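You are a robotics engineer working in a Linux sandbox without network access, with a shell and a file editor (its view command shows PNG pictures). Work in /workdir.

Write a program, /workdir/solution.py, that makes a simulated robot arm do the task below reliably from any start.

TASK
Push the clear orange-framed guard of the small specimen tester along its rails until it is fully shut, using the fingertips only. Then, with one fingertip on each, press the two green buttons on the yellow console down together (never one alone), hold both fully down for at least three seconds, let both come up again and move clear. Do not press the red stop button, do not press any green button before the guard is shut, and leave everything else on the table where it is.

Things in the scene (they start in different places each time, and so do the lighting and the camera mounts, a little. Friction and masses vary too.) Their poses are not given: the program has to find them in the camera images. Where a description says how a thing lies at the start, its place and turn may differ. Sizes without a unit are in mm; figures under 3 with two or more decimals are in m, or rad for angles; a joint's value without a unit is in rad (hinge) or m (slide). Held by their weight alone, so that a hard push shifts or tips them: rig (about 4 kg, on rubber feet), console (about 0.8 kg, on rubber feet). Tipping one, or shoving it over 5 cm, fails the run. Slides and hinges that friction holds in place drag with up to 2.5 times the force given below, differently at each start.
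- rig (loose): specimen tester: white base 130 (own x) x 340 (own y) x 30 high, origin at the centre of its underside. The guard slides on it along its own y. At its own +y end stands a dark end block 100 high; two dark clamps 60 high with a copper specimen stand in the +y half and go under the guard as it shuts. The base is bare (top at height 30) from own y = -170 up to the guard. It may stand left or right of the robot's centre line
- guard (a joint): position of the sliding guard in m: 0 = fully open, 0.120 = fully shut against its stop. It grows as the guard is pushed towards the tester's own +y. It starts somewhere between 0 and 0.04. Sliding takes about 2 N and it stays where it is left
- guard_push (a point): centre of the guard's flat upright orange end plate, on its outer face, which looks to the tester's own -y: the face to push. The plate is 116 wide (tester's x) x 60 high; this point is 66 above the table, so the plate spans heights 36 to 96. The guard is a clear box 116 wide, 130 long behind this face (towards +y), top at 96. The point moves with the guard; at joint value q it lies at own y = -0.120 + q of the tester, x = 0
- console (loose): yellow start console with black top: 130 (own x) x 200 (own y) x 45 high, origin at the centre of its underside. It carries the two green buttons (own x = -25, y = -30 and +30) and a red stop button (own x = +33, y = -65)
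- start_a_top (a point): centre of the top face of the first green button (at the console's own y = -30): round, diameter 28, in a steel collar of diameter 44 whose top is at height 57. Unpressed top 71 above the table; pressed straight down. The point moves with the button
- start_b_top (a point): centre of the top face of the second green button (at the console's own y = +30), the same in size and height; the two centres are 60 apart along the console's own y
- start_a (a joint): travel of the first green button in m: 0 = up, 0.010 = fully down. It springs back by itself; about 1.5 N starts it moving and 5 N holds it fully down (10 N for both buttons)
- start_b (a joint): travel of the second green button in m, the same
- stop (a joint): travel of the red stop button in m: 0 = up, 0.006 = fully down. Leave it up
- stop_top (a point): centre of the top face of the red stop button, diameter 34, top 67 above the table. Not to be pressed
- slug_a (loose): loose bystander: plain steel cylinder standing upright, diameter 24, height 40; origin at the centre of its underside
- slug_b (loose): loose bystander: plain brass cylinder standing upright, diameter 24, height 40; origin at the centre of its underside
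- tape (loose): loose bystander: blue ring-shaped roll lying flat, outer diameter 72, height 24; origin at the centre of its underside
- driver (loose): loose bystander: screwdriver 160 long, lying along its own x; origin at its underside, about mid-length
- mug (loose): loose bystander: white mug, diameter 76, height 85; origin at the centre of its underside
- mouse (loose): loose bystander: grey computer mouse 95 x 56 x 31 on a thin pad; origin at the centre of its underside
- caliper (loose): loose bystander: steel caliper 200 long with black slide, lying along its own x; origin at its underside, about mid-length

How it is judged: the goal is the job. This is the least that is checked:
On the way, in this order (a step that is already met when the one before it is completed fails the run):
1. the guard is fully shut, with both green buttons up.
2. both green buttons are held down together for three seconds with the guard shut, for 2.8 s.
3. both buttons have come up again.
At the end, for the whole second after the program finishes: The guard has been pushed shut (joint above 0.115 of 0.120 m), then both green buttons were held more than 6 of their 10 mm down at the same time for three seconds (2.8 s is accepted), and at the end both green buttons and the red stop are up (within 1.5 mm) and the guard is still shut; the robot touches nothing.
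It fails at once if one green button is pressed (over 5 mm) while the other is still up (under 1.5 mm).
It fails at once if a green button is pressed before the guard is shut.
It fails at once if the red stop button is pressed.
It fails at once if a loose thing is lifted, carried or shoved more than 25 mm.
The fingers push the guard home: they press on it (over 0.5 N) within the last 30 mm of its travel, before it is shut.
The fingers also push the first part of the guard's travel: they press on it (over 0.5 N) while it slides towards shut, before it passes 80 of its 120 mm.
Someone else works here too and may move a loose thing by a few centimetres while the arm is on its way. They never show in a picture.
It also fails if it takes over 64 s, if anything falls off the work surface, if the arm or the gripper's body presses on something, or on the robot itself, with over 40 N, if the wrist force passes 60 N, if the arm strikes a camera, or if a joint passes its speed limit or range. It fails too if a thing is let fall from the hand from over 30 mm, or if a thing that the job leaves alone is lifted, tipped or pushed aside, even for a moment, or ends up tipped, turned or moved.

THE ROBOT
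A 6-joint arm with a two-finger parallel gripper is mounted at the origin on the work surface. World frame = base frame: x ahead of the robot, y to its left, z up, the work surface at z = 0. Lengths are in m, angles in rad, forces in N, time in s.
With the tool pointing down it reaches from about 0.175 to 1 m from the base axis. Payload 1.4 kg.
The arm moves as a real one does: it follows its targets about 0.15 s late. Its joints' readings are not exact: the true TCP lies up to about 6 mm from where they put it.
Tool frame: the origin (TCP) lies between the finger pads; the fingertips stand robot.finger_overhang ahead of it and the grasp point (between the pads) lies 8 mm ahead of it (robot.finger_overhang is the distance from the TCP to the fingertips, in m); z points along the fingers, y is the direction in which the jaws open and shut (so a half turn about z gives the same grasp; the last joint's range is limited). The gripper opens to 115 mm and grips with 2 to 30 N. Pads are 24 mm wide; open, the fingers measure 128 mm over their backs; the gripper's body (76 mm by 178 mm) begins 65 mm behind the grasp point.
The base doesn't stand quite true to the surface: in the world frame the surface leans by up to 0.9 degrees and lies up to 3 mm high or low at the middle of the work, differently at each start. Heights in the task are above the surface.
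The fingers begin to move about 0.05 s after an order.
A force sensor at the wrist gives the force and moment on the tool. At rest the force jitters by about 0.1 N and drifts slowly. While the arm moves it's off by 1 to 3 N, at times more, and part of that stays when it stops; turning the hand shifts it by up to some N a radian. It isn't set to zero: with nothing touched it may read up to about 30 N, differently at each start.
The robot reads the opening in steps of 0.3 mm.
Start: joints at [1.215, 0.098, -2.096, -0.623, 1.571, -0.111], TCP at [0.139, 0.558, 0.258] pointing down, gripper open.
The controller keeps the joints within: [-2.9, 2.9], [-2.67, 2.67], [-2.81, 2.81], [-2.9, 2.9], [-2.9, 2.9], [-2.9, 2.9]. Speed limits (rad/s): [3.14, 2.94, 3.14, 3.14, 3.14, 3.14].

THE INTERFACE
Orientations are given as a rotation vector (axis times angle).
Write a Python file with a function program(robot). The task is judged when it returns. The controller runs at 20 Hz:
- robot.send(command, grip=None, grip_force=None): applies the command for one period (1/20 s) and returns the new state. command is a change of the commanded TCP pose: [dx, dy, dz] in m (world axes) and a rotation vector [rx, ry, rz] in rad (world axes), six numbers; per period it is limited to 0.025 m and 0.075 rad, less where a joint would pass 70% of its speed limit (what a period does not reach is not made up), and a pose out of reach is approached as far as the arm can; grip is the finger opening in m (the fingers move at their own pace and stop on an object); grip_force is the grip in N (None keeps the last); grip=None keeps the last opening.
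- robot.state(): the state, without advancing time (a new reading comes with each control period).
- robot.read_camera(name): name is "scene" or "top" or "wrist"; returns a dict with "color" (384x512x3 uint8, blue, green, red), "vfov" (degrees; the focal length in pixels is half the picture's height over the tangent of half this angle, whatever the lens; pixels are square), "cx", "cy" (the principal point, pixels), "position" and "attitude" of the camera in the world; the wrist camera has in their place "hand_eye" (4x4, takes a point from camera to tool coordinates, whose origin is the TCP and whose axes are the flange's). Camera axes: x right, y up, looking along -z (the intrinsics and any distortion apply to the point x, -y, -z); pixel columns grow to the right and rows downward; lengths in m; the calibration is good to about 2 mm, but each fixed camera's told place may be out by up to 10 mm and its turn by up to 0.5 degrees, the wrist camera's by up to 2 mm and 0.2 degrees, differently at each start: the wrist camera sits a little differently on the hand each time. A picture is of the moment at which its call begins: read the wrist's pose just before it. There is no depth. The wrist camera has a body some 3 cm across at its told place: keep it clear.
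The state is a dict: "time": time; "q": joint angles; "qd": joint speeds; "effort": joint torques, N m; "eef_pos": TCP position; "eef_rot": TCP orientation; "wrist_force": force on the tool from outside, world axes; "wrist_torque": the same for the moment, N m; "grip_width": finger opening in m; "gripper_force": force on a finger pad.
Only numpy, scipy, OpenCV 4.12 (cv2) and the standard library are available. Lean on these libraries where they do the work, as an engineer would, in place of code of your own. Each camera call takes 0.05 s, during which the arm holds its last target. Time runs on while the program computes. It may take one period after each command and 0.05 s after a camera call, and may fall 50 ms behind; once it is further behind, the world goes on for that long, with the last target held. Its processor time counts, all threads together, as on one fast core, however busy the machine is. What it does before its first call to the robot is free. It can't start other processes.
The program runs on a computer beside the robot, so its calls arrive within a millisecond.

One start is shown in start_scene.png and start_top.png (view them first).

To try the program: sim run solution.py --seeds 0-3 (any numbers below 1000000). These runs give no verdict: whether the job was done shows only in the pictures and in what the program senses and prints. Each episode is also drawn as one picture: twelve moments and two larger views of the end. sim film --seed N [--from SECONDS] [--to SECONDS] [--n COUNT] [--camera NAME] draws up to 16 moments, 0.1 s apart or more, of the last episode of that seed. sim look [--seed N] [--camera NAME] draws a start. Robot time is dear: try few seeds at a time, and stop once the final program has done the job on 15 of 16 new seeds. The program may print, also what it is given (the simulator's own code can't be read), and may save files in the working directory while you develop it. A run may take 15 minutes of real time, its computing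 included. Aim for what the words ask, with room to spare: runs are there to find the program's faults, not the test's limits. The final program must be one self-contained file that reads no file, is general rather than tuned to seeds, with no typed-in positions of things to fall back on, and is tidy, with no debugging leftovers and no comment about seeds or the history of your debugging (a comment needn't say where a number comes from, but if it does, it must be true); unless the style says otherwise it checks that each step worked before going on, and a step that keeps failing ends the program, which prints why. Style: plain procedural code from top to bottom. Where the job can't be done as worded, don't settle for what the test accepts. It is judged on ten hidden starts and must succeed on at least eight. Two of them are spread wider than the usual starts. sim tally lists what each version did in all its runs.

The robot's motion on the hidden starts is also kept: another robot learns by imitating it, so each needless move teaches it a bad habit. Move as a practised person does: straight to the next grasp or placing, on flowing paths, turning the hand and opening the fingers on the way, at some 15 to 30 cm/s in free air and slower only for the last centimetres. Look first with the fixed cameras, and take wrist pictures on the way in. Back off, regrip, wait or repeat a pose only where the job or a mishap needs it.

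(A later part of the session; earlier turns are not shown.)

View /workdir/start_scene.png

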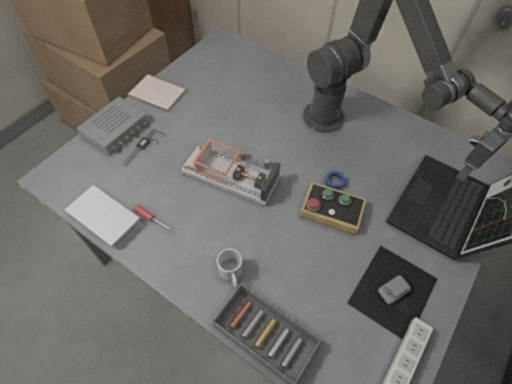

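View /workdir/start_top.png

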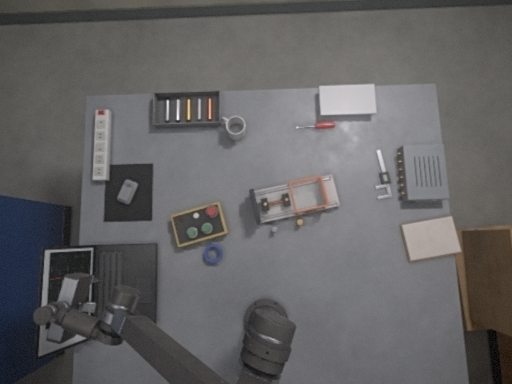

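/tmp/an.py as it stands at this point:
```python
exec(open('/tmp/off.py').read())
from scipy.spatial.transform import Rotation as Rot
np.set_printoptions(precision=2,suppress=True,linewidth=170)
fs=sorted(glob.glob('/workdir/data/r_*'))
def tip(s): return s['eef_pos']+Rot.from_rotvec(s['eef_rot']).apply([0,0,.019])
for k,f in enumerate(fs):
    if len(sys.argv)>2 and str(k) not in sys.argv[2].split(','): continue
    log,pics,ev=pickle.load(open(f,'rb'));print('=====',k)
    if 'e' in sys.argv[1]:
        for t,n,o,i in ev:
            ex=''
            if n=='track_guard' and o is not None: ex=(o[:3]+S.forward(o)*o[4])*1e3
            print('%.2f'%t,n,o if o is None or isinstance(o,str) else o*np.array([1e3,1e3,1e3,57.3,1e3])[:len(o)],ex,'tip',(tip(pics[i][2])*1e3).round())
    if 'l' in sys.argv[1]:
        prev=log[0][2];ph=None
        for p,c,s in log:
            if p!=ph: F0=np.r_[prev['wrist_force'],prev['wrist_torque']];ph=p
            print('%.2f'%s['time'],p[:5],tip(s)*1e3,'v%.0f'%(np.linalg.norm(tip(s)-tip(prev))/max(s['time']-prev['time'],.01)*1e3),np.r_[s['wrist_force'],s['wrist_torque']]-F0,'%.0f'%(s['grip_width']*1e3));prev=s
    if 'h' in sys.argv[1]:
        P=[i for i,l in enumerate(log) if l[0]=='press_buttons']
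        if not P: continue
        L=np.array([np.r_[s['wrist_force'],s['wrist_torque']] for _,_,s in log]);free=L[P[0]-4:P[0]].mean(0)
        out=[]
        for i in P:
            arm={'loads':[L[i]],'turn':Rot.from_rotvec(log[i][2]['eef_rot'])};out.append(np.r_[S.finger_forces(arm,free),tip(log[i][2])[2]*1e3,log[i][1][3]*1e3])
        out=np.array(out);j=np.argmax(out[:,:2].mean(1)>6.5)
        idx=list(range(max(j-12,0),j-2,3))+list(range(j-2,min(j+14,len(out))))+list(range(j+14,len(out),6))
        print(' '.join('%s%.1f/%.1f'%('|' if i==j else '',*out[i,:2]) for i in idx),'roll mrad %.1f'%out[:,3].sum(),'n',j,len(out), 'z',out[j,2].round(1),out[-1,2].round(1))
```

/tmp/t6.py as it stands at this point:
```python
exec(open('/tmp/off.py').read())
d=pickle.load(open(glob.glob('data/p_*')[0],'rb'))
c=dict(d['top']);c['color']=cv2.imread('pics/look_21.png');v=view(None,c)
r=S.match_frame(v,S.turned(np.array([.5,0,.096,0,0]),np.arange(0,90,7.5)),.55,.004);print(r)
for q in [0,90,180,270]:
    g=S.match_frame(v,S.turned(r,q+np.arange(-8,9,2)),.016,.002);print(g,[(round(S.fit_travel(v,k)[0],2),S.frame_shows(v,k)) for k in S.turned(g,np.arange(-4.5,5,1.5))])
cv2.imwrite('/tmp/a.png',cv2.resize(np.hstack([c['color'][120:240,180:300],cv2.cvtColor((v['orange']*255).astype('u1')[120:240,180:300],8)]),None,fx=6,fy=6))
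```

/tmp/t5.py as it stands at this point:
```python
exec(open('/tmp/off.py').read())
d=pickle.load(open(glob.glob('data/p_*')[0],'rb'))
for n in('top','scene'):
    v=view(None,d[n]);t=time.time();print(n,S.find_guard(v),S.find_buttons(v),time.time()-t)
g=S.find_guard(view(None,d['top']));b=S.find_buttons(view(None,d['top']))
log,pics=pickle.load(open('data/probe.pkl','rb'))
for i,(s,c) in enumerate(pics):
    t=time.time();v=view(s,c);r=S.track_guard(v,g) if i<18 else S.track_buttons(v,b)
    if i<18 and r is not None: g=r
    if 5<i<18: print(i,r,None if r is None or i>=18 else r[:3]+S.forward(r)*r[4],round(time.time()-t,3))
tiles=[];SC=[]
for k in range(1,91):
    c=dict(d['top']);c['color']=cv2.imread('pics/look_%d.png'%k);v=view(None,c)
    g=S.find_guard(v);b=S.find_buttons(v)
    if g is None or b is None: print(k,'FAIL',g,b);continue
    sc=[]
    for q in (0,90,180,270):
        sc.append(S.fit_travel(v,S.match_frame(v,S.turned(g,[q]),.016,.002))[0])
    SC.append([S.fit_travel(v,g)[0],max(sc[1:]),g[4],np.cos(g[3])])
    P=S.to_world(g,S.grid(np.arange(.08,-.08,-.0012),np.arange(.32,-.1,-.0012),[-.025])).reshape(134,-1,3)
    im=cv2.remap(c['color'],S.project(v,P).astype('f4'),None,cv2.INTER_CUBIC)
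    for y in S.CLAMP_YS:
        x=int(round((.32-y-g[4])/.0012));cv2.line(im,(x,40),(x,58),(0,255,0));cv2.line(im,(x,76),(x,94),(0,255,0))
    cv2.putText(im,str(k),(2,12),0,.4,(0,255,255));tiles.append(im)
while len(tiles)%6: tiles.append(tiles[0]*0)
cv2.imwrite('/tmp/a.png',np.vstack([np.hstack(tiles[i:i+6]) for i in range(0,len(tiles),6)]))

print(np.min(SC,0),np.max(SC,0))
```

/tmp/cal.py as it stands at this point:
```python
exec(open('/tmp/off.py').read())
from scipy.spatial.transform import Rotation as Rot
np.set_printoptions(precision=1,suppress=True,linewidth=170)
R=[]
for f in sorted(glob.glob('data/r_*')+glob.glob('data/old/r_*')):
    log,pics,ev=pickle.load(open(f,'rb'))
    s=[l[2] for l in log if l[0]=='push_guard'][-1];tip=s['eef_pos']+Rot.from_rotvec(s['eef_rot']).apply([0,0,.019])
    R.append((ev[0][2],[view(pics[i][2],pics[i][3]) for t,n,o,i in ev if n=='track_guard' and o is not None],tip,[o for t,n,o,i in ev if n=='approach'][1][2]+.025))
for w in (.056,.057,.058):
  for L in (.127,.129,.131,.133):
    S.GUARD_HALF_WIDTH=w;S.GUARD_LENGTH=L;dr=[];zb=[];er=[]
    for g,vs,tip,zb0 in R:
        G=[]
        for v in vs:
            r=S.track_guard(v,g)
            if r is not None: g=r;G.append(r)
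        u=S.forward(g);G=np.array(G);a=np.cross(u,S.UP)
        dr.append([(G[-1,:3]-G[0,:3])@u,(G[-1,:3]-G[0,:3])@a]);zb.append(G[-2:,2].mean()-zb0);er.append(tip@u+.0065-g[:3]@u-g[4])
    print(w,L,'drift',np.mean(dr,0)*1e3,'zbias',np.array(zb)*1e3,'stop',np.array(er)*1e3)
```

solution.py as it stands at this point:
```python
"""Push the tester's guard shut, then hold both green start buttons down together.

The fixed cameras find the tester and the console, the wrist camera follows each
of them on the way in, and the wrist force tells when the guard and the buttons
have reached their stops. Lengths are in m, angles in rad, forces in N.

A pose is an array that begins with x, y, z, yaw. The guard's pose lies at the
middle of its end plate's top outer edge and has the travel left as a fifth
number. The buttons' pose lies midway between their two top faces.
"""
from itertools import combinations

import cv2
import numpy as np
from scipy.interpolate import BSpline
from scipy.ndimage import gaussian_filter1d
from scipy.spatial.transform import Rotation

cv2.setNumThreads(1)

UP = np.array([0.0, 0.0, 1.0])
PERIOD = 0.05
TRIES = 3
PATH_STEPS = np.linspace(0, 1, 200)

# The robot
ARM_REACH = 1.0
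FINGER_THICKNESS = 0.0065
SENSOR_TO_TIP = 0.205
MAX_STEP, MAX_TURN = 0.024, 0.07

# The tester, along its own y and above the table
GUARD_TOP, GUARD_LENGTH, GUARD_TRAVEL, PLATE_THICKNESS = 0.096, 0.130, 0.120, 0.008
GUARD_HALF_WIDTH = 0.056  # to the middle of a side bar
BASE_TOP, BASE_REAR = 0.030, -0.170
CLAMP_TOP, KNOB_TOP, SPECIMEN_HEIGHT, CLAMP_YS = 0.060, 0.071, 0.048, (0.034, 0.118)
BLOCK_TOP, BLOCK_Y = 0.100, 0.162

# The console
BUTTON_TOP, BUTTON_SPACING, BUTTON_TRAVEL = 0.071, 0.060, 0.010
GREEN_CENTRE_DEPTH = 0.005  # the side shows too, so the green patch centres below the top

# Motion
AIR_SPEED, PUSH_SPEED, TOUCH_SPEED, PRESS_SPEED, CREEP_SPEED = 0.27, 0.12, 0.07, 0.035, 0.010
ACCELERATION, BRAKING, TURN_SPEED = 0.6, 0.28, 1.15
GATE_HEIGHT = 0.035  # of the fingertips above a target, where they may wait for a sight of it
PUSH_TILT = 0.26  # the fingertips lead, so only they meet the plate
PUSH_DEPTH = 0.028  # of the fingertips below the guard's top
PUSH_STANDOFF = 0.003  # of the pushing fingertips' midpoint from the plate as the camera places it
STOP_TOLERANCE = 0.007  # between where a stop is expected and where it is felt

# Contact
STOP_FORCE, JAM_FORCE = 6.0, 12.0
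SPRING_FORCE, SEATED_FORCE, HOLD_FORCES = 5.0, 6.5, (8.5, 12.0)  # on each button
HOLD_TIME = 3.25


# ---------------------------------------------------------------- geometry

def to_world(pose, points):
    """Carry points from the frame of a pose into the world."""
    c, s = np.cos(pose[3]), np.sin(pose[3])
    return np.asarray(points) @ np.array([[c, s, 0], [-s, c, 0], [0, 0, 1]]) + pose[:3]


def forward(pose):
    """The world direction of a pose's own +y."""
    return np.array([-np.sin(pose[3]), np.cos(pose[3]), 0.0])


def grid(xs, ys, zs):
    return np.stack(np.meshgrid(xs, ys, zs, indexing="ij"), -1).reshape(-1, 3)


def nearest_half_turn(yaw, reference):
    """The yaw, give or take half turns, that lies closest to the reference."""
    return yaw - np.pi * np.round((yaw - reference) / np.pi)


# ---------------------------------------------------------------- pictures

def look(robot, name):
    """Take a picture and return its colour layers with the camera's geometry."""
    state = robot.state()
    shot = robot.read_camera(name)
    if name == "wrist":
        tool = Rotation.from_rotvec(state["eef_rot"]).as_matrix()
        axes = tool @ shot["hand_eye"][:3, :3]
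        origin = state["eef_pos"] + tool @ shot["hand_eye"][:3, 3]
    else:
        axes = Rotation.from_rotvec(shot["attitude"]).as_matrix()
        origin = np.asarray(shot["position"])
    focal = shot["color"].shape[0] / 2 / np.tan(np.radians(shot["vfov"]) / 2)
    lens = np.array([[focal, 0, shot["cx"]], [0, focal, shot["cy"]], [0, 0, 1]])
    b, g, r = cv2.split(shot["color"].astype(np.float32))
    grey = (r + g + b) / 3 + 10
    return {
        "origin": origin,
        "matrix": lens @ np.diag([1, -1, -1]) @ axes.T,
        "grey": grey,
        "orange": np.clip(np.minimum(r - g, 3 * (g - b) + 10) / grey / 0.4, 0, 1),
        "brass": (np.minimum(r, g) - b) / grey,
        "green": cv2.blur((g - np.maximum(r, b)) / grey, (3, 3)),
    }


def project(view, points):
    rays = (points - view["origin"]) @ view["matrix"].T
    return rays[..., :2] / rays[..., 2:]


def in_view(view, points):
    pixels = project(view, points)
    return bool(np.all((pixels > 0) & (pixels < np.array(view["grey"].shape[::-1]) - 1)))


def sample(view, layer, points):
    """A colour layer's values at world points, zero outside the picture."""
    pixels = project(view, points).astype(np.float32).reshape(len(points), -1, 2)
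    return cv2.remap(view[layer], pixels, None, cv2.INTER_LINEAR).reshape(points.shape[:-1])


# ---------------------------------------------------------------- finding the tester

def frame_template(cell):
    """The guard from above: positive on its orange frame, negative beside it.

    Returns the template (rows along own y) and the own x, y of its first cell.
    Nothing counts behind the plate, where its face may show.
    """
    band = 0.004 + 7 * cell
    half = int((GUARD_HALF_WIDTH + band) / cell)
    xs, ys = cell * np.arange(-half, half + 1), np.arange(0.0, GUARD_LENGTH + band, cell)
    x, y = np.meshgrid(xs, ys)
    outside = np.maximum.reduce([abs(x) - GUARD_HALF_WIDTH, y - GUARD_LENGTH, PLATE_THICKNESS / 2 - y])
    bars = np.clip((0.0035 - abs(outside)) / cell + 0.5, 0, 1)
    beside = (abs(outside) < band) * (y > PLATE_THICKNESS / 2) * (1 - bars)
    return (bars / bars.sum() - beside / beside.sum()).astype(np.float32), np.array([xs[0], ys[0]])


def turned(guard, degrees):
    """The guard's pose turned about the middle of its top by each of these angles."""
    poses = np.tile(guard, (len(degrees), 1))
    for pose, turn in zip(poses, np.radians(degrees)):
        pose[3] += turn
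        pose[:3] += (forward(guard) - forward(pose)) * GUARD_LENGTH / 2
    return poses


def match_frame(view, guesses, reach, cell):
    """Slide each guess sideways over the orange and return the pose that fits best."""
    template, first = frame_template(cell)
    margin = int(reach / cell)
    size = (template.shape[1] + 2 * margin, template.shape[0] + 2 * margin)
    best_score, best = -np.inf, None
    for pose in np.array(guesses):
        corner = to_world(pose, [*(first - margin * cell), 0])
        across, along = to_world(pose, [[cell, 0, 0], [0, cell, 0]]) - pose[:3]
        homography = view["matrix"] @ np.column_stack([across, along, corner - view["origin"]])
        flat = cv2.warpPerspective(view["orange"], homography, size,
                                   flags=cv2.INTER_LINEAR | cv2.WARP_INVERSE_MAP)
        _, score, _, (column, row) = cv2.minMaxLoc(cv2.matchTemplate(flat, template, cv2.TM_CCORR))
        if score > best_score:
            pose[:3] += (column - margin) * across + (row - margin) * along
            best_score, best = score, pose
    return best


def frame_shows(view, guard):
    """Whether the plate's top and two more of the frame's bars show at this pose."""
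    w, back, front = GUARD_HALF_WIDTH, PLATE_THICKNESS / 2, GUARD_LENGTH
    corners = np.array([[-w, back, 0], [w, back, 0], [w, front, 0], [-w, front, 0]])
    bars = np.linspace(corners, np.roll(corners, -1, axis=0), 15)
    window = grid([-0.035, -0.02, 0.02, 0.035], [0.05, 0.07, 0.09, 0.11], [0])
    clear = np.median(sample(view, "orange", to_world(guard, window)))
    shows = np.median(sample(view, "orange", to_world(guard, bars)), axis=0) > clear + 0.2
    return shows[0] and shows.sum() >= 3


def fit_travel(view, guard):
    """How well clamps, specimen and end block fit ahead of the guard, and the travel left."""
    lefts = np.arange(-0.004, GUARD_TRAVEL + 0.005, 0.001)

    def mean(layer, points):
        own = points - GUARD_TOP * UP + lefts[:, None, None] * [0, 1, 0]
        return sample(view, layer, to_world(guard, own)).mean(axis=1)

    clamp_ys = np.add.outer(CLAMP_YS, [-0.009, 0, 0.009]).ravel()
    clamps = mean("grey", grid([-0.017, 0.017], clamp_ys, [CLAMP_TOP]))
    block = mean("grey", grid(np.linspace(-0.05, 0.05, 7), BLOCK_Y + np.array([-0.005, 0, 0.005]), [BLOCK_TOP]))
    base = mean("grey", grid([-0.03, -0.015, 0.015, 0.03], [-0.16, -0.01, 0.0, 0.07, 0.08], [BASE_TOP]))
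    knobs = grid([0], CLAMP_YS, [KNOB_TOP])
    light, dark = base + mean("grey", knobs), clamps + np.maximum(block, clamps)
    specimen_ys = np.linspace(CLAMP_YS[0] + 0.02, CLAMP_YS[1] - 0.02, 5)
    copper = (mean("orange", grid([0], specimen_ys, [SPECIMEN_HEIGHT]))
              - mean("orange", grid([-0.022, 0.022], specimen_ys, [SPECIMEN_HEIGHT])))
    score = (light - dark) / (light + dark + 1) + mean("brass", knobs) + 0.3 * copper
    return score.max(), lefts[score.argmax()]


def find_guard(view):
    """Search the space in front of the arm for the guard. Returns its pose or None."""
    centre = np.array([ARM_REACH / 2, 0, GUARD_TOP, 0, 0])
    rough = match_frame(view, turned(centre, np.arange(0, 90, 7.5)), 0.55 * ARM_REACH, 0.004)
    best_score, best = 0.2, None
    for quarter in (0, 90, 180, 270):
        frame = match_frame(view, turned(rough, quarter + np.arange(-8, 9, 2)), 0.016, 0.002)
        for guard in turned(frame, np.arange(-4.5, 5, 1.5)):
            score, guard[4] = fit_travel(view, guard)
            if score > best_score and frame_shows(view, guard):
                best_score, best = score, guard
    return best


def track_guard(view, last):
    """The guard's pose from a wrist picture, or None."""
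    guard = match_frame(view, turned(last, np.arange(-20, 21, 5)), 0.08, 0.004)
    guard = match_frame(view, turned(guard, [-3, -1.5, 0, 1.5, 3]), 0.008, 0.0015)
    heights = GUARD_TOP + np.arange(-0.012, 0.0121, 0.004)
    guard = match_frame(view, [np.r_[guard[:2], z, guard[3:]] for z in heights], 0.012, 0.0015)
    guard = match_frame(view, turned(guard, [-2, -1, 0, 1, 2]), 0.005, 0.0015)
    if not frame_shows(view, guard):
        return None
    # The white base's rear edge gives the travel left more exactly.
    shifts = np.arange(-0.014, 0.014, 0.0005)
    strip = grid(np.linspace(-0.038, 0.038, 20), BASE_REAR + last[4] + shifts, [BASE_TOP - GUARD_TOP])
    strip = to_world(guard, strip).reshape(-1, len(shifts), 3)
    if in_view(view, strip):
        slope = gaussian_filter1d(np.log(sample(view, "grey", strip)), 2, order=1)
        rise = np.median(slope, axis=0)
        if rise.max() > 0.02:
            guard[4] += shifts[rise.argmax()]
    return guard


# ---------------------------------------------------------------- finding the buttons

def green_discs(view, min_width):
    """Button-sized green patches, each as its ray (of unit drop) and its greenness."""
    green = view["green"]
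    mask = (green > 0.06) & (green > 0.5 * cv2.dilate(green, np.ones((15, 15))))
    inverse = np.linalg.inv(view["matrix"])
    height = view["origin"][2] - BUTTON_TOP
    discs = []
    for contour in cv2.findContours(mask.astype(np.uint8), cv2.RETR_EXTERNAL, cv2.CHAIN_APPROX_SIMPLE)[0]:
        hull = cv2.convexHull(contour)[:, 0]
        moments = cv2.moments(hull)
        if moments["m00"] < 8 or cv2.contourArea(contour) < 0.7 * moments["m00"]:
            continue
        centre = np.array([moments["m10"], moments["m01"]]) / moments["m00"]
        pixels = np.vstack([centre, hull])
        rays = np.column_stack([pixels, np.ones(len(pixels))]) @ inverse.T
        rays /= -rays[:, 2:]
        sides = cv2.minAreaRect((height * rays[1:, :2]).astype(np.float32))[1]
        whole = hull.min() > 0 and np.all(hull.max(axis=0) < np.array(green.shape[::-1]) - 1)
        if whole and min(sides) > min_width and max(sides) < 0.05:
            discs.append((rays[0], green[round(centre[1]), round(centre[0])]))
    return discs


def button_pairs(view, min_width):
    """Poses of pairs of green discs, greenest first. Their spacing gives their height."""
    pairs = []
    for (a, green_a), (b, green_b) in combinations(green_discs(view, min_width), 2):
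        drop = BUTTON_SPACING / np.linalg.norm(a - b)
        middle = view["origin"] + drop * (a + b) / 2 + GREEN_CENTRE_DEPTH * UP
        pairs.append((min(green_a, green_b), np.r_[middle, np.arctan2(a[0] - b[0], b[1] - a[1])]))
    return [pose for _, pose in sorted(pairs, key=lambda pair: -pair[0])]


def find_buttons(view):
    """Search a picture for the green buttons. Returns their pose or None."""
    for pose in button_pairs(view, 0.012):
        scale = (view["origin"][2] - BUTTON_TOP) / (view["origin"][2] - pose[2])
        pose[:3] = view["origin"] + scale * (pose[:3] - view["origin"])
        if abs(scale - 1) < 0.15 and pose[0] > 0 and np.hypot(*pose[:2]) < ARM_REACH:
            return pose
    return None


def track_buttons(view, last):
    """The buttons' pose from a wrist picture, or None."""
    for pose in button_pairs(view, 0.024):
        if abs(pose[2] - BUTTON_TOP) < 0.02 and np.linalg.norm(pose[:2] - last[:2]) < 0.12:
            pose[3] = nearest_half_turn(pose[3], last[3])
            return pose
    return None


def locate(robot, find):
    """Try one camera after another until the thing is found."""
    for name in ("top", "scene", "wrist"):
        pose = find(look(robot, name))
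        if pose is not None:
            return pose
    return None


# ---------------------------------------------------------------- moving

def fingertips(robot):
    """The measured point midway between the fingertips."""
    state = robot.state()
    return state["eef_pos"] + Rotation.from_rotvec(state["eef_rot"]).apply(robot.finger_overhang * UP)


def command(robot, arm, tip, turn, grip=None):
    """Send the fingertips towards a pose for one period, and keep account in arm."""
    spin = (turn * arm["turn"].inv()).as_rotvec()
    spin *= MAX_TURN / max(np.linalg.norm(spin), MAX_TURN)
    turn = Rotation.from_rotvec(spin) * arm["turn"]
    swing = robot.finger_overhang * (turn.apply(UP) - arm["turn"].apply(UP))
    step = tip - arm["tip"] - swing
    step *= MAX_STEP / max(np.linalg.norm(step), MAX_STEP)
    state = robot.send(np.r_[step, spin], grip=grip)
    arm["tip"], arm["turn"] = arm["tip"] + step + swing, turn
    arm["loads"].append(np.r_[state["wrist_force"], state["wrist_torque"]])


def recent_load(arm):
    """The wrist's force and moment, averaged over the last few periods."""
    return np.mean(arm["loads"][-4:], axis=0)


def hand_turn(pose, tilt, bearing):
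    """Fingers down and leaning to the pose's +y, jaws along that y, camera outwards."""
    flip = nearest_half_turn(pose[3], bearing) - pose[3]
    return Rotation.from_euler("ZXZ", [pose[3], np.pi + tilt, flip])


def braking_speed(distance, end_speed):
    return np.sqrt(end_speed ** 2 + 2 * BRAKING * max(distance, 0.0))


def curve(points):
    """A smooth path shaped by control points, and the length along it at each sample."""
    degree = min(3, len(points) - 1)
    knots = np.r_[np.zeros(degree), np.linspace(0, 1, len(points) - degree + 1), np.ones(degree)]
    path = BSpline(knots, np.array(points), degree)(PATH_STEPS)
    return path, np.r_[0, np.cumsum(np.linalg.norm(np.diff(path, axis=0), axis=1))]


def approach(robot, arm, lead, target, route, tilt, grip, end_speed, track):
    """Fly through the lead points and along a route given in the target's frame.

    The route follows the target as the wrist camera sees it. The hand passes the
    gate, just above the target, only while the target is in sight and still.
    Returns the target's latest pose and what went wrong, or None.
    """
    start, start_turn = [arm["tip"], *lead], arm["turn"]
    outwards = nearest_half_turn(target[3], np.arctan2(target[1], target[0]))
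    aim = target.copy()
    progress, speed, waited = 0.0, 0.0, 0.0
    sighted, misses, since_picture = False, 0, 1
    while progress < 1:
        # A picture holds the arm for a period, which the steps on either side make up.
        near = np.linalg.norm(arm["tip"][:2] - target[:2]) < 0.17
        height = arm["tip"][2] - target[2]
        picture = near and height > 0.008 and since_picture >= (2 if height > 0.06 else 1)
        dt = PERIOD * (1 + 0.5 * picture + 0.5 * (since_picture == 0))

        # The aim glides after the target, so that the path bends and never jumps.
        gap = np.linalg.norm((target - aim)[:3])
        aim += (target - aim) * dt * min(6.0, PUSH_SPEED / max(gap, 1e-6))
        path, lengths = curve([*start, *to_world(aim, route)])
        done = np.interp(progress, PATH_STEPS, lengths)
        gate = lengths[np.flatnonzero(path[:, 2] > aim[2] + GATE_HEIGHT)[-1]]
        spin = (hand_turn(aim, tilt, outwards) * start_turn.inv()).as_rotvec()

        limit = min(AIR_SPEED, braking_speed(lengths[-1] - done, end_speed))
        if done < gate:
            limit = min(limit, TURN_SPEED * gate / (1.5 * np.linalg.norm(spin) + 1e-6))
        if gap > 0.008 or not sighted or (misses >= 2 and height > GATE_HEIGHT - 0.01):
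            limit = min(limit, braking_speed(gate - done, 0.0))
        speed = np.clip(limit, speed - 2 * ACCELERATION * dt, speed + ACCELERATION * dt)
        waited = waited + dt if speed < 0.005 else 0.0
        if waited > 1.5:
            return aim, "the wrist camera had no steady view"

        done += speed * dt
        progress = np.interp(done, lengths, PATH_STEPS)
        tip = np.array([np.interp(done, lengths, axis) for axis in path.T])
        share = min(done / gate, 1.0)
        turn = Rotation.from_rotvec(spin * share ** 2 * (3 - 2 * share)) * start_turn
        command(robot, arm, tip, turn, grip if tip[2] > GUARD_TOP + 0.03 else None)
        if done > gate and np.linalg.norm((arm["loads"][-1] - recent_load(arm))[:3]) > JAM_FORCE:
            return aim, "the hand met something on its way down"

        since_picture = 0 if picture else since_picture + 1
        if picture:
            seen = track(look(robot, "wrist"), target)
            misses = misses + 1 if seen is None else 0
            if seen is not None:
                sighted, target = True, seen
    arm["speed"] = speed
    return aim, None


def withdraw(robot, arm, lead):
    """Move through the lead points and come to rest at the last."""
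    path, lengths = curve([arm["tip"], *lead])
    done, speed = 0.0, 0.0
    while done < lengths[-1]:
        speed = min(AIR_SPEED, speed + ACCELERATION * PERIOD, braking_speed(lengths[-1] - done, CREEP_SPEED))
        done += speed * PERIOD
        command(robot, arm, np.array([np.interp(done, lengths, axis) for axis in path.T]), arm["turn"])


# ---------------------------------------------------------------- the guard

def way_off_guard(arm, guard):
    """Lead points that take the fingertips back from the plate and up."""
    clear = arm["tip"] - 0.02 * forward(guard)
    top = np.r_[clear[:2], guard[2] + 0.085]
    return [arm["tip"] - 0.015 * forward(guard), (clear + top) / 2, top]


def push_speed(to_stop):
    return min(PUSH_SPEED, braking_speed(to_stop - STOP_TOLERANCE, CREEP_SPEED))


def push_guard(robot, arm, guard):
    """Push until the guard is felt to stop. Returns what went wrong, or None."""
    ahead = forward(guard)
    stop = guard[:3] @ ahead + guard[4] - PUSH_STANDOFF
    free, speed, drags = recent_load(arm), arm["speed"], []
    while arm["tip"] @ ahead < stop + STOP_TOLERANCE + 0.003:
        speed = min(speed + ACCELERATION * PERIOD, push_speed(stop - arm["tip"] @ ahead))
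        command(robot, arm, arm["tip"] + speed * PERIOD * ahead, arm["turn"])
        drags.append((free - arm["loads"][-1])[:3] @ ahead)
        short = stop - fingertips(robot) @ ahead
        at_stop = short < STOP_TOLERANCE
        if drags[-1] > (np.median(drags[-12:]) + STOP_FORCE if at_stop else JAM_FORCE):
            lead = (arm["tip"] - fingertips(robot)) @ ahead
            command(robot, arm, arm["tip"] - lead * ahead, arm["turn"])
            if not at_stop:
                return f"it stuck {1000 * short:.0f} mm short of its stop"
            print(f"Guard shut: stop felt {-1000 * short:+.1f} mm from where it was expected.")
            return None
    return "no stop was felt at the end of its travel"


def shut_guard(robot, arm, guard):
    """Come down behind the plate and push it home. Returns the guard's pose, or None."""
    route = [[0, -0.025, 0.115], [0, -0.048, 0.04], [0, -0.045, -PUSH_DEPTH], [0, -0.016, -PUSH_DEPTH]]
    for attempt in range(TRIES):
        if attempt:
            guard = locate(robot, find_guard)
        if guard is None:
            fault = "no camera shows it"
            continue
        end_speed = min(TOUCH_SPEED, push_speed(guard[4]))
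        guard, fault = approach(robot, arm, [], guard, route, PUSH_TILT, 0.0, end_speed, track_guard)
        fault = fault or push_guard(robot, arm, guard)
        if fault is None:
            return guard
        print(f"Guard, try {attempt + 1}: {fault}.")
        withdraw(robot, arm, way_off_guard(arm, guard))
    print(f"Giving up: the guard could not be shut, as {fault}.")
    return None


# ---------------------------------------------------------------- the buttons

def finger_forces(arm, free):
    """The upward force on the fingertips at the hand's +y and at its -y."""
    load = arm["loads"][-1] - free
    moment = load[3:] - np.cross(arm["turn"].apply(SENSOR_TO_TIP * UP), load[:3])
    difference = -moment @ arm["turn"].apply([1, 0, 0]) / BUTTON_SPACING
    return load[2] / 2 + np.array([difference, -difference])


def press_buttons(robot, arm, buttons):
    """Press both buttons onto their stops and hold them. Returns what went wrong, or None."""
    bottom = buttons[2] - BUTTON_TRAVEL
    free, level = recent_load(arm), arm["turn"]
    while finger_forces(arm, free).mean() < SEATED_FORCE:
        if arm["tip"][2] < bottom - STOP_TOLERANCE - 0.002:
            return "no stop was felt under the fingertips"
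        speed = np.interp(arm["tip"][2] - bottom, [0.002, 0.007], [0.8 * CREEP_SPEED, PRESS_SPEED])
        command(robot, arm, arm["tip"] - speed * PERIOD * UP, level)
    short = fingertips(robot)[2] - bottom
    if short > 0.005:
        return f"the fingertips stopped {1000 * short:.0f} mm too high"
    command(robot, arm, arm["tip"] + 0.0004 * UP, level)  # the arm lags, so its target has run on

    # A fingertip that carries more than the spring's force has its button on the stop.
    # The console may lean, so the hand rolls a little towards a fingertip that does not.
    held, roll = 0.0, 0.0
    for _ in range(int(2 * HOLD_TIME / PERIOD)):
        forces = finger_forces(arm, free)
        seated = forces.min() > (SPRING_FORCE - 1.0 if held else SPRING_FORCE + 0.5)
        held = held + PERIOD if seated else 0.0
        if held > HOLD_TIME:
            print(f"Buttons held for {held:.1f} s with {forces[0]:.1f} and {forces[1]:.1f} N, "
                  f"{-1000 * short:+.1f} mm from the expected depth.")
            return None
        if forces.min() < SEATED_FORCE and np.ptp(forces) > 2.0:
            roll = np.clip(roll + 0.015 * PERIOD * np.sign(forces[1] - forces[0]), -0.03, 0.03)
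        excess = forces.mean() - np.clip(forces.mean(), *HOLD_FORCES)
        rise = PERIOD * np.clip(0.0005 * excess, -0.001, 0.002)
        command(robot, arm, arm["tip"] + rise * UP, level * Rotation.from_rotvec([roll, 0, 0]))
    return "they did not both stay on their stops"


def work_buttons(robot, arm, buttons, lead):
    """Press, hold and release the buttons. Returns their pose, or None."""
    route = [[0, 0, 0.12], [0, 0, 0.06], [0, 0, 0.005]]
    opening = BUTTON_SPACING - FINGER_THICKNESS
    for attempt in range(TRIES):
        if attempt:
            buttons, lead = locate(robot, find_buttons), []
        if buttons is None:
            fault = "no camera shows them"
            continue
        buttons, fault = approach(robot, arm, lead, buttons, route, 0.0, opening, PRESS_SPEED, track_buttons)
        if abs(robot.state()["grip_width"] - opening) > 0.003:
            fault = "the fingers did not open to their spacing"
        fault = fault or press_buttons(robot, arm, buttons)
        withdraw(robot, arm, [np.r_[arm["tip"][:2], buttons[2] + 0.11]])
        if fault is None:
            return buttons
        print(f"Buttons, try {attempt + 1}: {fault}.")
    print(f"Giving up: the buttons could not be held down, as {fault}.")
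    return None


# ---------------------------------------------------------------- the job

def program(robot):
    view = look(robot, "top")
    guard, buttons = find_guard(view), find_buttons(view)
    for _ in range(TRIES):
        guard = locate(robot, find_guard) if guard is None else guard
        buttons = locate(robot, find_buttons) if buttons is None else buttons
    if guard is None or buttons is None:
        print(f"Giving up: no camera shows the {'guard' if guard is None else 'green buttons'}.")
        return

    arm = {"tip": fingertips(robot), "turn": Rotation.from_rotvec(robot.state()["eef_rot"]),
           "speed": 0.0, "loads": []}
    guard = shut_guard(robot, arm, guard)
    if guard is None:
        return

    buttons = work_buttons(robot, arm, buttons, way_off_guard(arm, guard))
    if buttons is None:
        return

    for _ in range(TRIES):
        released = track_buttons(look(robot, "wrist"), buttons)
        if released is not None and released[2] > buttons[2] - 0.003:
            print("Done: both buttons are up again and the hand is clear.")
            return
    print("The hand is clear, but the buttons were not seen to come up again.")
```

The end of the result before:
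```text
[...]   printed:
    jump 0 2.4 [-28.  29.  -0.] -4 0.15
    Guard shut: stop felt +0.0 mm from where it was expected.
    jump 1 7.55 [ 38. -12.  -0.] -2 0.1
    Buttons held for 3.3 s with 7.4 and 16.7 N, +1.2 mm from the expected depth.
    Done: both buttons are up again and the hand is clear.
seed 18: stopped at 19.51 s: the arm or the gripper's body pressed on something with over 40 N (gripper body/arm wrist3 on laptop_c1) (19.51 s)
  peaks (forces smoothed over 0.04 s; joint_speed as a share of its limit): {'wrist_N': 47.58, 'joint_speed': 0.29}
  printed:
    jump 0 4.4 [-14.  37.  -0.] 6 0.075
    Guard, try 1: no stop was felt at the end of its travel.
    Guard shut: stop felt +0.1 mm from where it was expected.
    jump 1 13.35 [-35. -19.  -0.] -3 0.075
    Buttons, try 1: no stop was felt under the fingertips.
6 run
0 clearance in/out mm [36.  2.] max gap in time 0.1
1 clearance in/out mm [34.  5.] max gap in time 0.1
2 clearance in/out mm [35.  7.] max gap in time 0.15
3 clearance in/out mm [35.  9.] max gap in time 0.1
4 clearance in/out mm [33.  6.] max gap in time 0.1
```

```bash
cd /workdir; python3 /tmp/an.py e 1,2; sim film --seed 18 --from 4 --to 19.5 --n 16; python3 - <<'E'
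exec(open('/tmp/off.py').read())
log,pics,ev=pickle.load(open(sorted(glob.glob('/workdir/data/r_*'))[1],'rb'))
ims=[pics[i][3]['color'] for t,n,o,i in ev if n=='track_buttons'][:8]
cv2.imwrite('/tmp/a.png',np.vstack([np.hstack(ims[:4]),np.hstack(ims[4:])]))
E
ls -t pics | head -2; cp pics/$(ls -t pics | head -1) /tmp/b.png
```

View /tmp/a.png

View /tmp/b.png

```text
===== 1
0.10 find_guard [ 594.87 -259.99   96.     -1.     96.  ]  tip [139. 558. 238.]
0.10 find_buttons [588.38 243.07  71.   -13.93]  tip [139. 558. 238.]
3.25 track_guard None  tip [490. -98. 204.]
3.45 track_guard None  tip [ 515. -145.  198.]
3.65 track_guard [ 597.49 -273.59   96.      4.     96.  ] [ 590.79 -177.82   96.  ] tip [ 540. -193.  192.]
3.85 track_guard [ 561.45 -289.2    96.      2.     97.5 ] [ 558.04 -191.76   96.  ] tip [ 564. -241.  182.]
4.05 track_guard [ 561.45 -289.2    96.      2.     98.  ] [ 558.03 -191.26   96.  ] tip [ 586. -293.  168.]
4.20 track_guard [ 560.31 -289.23   96.      1.     97.5 ] [ 558.61 -191.74   96.  ] tip [ 576. -316.  153.]
4.35 track_guard [ 561.45 -289.2    96.      2.     97.5 ] [ 558.04 -191.76   96.  ] tip [ 567. -327.  140.]
4.80 approach [ 561.46 -289.18   96.      1.98   97.5 ]  tip [ 567. -327.  140.]
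7.05 push_guard None  tip [ 567. -327.  140.]
8.75 track_buttons [506.94 221.05  75.74  -6.75]  tip [576.  52. 185.]
8.95 track_buttons None  tip [577. 104. 183.]
9.15 track_buttons [506.53 221.76  76.92  -6.69]  tip [562. 153. 179.]
9.35 track_buttons [506.27 222.14  76.75  -6.86]  tip [541. 194. 169.]
9.55 track_buttons [545.64 220.05  78.55 -13.07]  tip [518. 215. 147.]
9.70 track_buttons [545.44 220.1   78.88 -13.22]  tip [510. 221. 123.]
9.85 track_buttons [545.28 220.16  78.29 -13.15]  tip [523. 221. 112.]
10.00 track_buttons [544.86 220.44  76.84 -12.42]  tip [541. 221. 114.]
10.15 track_buttons [544.61 220.5   75.17 -12.89]  tip [544. 220. 106.]
10.20 approach [544.55 220.44  76.34 -12.7 ]  tip [544. 220. 106.]
15.15 press_buttons None  tip [544. 220. 106.]
16.20 withdraw None  tip [544. 220. 106.]
16.25 track_buttons [546.27 220.3   77.17 -13.31]  tip [545. 221. 182.]
===== 2
0.17 find_guard [519.01 107.19  96.    -9.5  114.  ]  tip [139. 558. 238.]
0.17 find_buttons [ 533.39 -223.09   71.   -168.58]  tip [139. 558. 238.]
2.08 track_guard None  tip [390. 237. 212.]
2.27 track_guard [531.58  94.37  96.    -2.   114.  ] [535.56 208.3   96.  ] tip [421. 194. 205.]
2.48 track_guard [490.24  92.71  96.    -8.5  117.  ] [507.53 208.43  96.  ] tip [455. 151. 196.]
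2.67 track_guard [490.24  92.71  96.    -8.5  117.  ] [507.53 208.43  96.  ] tip [492. 102. 186.]
2.88 track_guard [490.24  92.71  96.    -8.5  116.5 ] [507.46 207.93  96.  ] tip [489.  70. 170.]
3.02 track_guard [490.24  92.71  96.    -8.5  116.5 ] [507.46 207.93  96.  ] tip [488.  55. 152.]
3.48 approach [490.27  92.72  96.    -8.5  116.5 ]  tip [488.  55. 152.]
5.62 push_guard None  tip [488.  55. 152.]
7.17 track_buttons None  tip [520. -36. 184.]
7.38 track_buttons None  tip [523. -89. 182.]
7.58 track_buttons None  tip [ 527. -142.  177.]
7.78 track_buttons [ 541.72 -238.36   79.18 -173.73]  tip [ 531. -187.  164.]
7.92 track_buttons None  tip [ 532. -209.  147.]
8.07 track_buttons None  tip [ 538. -227.  132.]
8.22 track_buttons None  tip [ 540. -234.  112.]
8.38 track_buttons None  tip [ 540. -236.  104.]
8.53 track_buttons None  tip [ 542. -237.  106.]
8.68 track_buttons None  tip [ 542. -238.  107.]
8.82 track_buttons None  tip [ 542. -238.  107.]
8.97 track_buttons None  tip [ 542. -238.  107.]
9.12 track_buttons None  tip [ 542. -238.  106.]
9.28 track_buttons None  tip [ 542. -238.  106.]
9.43 track_buttons None  tip [ 542. -238.  106.]
9.57 track_buttons None  tip [ 542. -238.  106.]
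9.62 approach [ 541.72 -238.36   79.18 -173.73]  tip [ 542. -238.  106.]
10.47 withdraw None  tip [ 542. -238.  106.]
10.53 find_buttons None  tip [ 542. -238.  186.]
10.57 find_buttons [ 502.01 -222.16   71.   -169.54]  tip [ 542. -238.  188.]
10.72 track_buttons [ 501.19 -236.63   77.11 -170.85]  tip [ 542. -238.  189.]
10.93 track_buttons [ 500.84 -236.53   76.38 -170.84]  tip [ 531. -235.  188.]
11.12 track_buttons [ 500.86 -236.54   77.13 -170.81]  tip [ 510. -235.  168.]
11.28 track_buttons [ 500.86 -236.6    77.36 -171.07]  tip [ 502. -235.  136.]
11.43 track_buttons [ 500.6  -236.63   75.99 -171.26]  tip [ 500. -236.  111.]
11.57 track_buttons [ 500.44 -236.59   74.7  -171.16]  tip [ 500. -236.   93.]
11.57 approach [ 500.68 -236.6    76.36 -171.17]  tip [ 500. -236.   93.]
16.77 press_buttons None  tip [ 500. -236.   93.]
17.82 withdraw None  tip [ 500. -236.   93.]
17.88 track_buttons [ 501.54 -237.05   77.54 -170.59]  tip [ 501. -237.  182.]
picture: /workdir/pics/part_0_18.png
part_0_18.png
film_21_18.png
```

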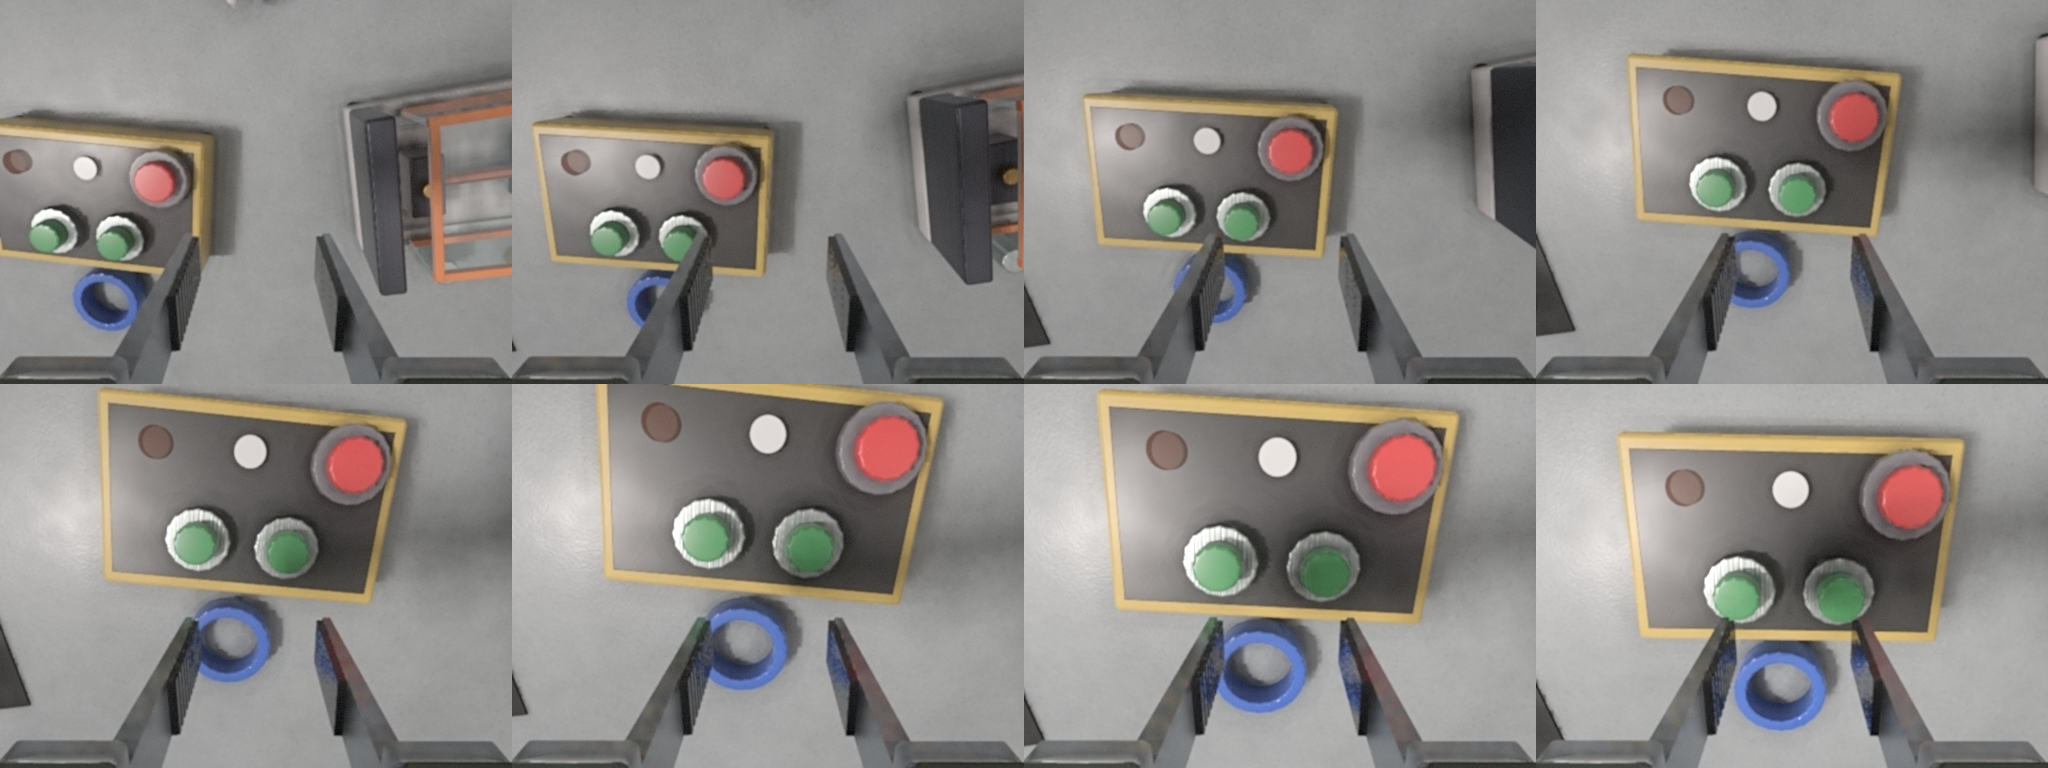

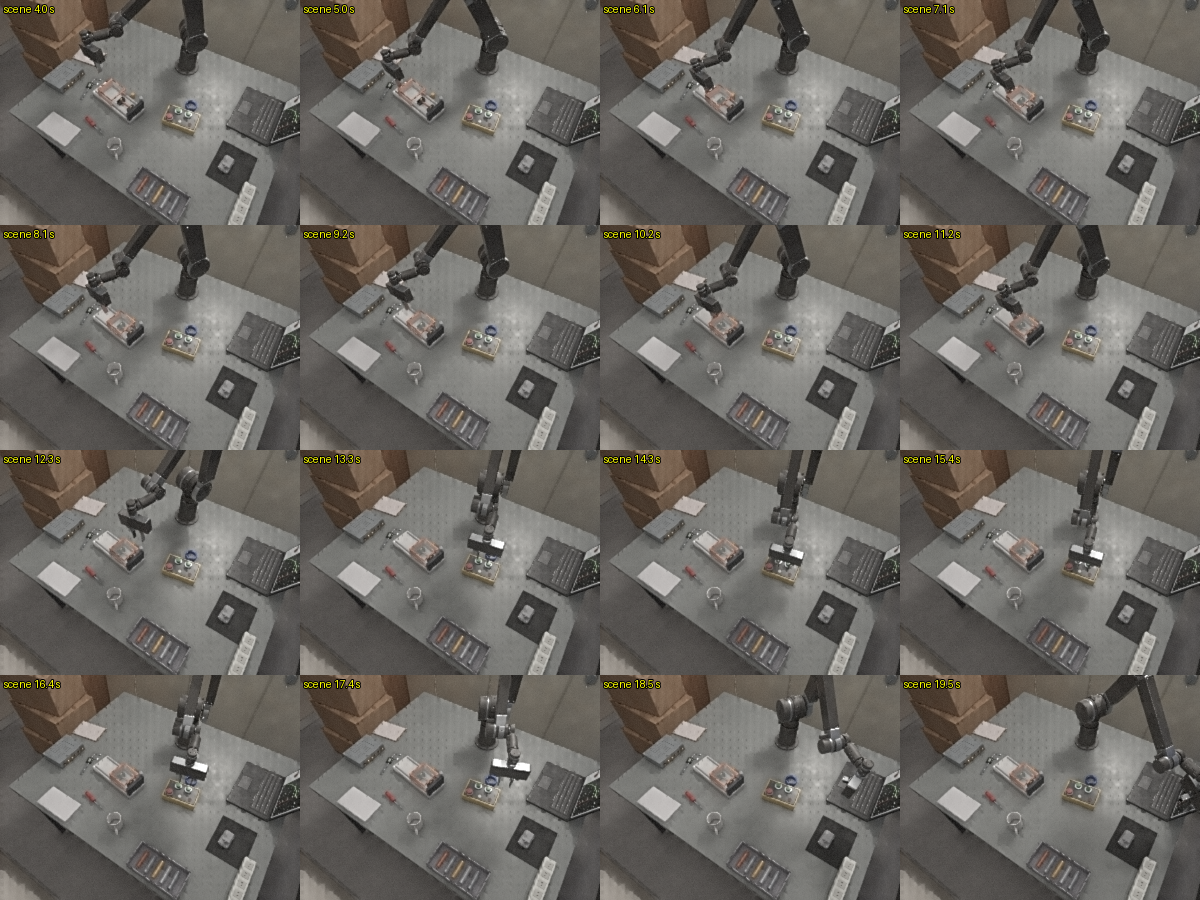

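```bash
cd /workdir; python3 - <<'E'
s=open('solution.py').read()
a=s.index('def green_discs');b=s.index('# ---------------------------------------------------------------- moving')
s=s[:a]+'''def discs(view, colour, min_width):
    """Rays of unit drop to the button-sized patches of a colour, strongest first."""
    layer = view[colour]
    mask = (layer > 0.06) & (layer > 0.5 * cv2.dilate(layer, np.ones((15, 15))))
    inverse = np.linalg.inv(view["matrix"])
    height = view["origin"][2] - BUTTON_TOP
    found = []
    for contour in cv2.findContours(mask.astype(np.uint8), cv2.RETR_EXTERNAL, cv2.CHAIN_APPROX_SIMPLE)[0]:
        hull = cv2.convexHull(contour)[:, 0]
        moments = cv2.moments(hull)
        if moments["m00"] < 8 or cv2.contourArea(contour) < 0.7 * moments["m00"]:
            continue
        centre = np.array([moments["m10"], moments["m01"]]) / moments["m00"]
        pixels = np.vstack([centre, hull])
        rays = np.column_stack([pixels, np.ones(len(pixels))]) @ inverse.T
        rays /= -rays[:, 2:]
        sides = cv2.minAreaRect((height * rays[1:, :2]).astype(np.float32))[1]
        whole = hull.min() > 0 and np.all(hull.max(axis=0) < np.array(layer.shape[::-1]) - 1)
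        if whole and min(sides) > min_width and max(sides) < 0.05:
            found.append((layer[round(centre[1]), round(centre[0])], rays[0]))
    return [ray for _, ray in sorted(found, key=lambda disc: -disc[0])]


def green_pairs(view, min_width):
    """Poses of pairs of green discs, give or take a half turn. Their spacing gives their height."""
    for a, b in combinations(discs(view, "green", min_width), 2):
        drop = BUTTON_SPACING / np.linalg.norm(a - b)
        middle = view["origin"] + drop * (a + b) / 2 + PATCH_DEPTH * UP
        yield np.r_[middle, np.arctan2(a[0] - b[0], b[1] - a[1])]


def find_buttons(view):
    """Search a picture for two green buttons with the red one beside them. Returns their pose or None."""
    for pose in green_pairs(view, 0.012):
        scale = (view["origin"][2] - BUTTON_TOP) / (view["origin"][2] - pose[2])
        pose[:3] = view["origin"] + scale * (pose[:3] - view["origin"])
        for _ in range(2):
            pose[3] += np.pi
            if abs(scale - 1) < 0.15 and sample(view, "red", to_world(pose, [RED_PATCH]))[0] > 0.2:
                return pose
    return None


def track_buttons(view, last):
    """The buttons' pose from a wrist picture, or None."""
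    for pose in green_pairs(view, 0.024):
        if abs(pose[2] - BUTTON_TOP) < 0.02 and np.linalg.norm(pose[:2] - last[:2]) < 0.12:
            pose[3] = nearest_half_turn(pose[3], last[3])
            return pose
    # Should the console move so that the fingers hide the green buttons, the red one shows where to.
    expected = to_world(last, RED_PATCH)
    for ray in discs(view, "red", 0.028):
        shift = view["origin"] + ray * (view["origin"][2] - expected[2]) - expected
        if 0.012 < np.linalg.norm(shift) < 0.09:
            return last + np.r_[shift, 0]
    return None


def locate(robot, find, last=None):
    """Try one camera after another until the thing is found, near its last pose if it has one."""
    for name in ("top", "scene", "wrist"):
        pose = find(look(robot, name))
        if pose is not None and (last is None or np.linalg.norm(pose[:2] - last[:2]) < 0.2):
            return pose
    return None


'''+s[b:]
s=s.replace("GREEN_CENTRE_DEPTH = 0.005  # the side shows too, so the green patch centres below the top",
"PATCH_DEPTH = 0.005  # a button's side shows too, so its patch of colour centres below its top\nRED_PATCH = (0.058, -0.035, -0.004 - PATCH_DEPTH)  # from the green buttons' pose")
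s=s.replace('''/ grey, (3, 3)),
''','''/ grey, (3, 3)),
        "red": cv2.blur((r - g - 2 * abs(g - b)) / grey, (3, 3)),
''')
s=s.replace("sighted, misses, since_picture = False, 0, 1","in_sight, since_picture = False, 1")
s=s.replace("if gap > 0.008 or not sighted or (misses >= 2 and height > GATE_HEIGHT - 0.01):","if gap > 0.008 or not in_sight:")
s=s.replace('''            misses = misses + 1 if seen is None else 0
            if seen is not None:
                sighted, target = True, seen
''','''            if seen is not None:
                in_sight, target = True, seen
            elif height > BLIND_HEIGHT:
                in_sight = False
''')
s=s.replace("PUSH_TILT =","BLIND_HEIGHT = 0.022  # below this the camera is too close to be sure of showing the target\nPUSH_TILT =")
s=s.replace("picture = near and height > 0.008 and since_picture >= (2 if height > 0.06 else 1)","picture = near and (height > 0.008 or not in_sight) and since_picture >= (2 if height > 0.06 else 1)")
s=s.replace("waited > 1.5","waited > 1.0")
s=s.replace('''        if attempt:
            guard = locate(robot, find_guard)
        if guard is None:
            fault = "no camera shows it"
            continue
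        end_speed = min(TOUCH_SPEED, push_speed(guard[4]))
        guard, fault = approach(robot, arm, [], guard,''','''        found = locate(robot, find_guard, guard) if attempt else guard
        if found is None:
            fault = "no camera shows it"
            continue
        end_speed = min(TOUCH_SPEED, push_speed(found[4]))
        guard, fault = approach(robot, arm, [], found,''')
s=s.replace('''        if attempt:
            buttons, lead = locate(robot, find_buttons), []
        if buttons is None:
            fault = "no camera shows them"
            continue
        buttons, fault = approach(robot, arm, lead, buttons,''','''        found, lead = (locate(robot, find_buttons, buttons), []) if attempt else (buttons, lead)
        if found is None:
            fault = "no camera shows them"
            continue
        buttons, fault = approach(robot, arm, lead, found,''')
open('solution.py','w').write(s)
E
python3 /tmp/t5.py | tail -3
cat > /tmp/t7.py <<'E'
exec(open('/tmp/off.py').read())
np.set_printoptions(precision=1,suppress=True)
d=pickle.load(open(glob.glob('data/p_*')[0],'rb'));R=[]
for k in range(1,91):
    c=dict(d['top']);c['color']=cv2.imread('pics/look_%d.png'%k);v=view(None,c);b=S.find_buttons(v)
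    R.append([S.sample(v,'red',S.to_world(b,[S.RED_PATCH]))[0]*10,np.cos(b[3])*10,S.sample(v,'green',S.to_world(b,[[0,.03,-.005],[0,-.03,-.005]])).min()*100])
print(np.min(R,0),np.median(R,0))
E=[]
for f in sorted(glob.glob('data/r_*')+glob.glob('data/old/r_*')):
    log,pics,ev=pickle.load(open(f,'rb'));b=S.find_buttons(view(None,pics[0][3]));out=''
    for t,n,o,i in ev:
        if n=='track_buttons':
            v=view(*pics[i][2:]);r=S.track_buttons(v,b)
            if r is not None: b=r
            e=S.to_world(b,S.RED_PATCH);sh=[v['origin']+ray*(v['origin'][2]-e[2])-e for ray in S.discs(v,'red',.028)]
            out+=' '+('G' if o is not None else 'R' if r is not None else '-')+','.join('%.0f'%(1e3*np.linalg.norm(x)) for x in sh)
    print(out,'|',[S.find_buttons(view(*p[2:])) is not None for p in pics[-3:]], ''.join('-' if o is None else 'g' for t,n,o,i in ev if n=='track_guard'))
E
python3 /tmp/t7.py
```

```text
15 [0.4897 0.1016 0.104  5.9428 0.1055] [0.5249 0.201  0.104 ] 0.035
16 [0.4861 0.1013 0.104  5.9167 0.1065] [0.5243 0.2007 0.104 ] 0.037
17 [0.4861 0.1013 0.104  5.9167 0.1065] [0.5243 0.2007 0.104 ] 0.037
Traceback (most recent call last):
  File "/tmp/t5.py", line 8, in <module>
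    t=time.time();v=view(s,c);r=S.track_guard(v,g) if i<18 else S.track_buttons(v,b)
                                                                ~~~~~~~~~~~~~~~^^^^^
  File "/workdir/solution.py", line 291, in track_buttons
    expected = to_world(last, RED_PATCH)
  File "/workdir/solution.py", line 64, in to_world
    c, s = np.cos(pose[3]), np.sin(pose[3])
                  ~~~~^^^
TypeError: 'NoneType' object is not subscriptable
Traceback (most recent call last):
  File "/tmp/t7.py", line 6, in <module>
    R.append([S.sample(v,'red',S.to_world(b,[S.RED_PATCH]))[0]*10,np.cos(b[3])*10,S.sample(v,'green',S.to_world(b,[[0,.03,-.005],[0,-.03,-.005]])).min()*100])
                               ~~~~~~~~~~^^^^^^^^^^^^^^^^^
  File "/workdir/solution.py", line 64, in to_world
    c, s = np.cos(pose[3]), np.sin(pose[3])
                  ~~~~^^^
TypeError: 'NoneType' object is not subscriptable
```

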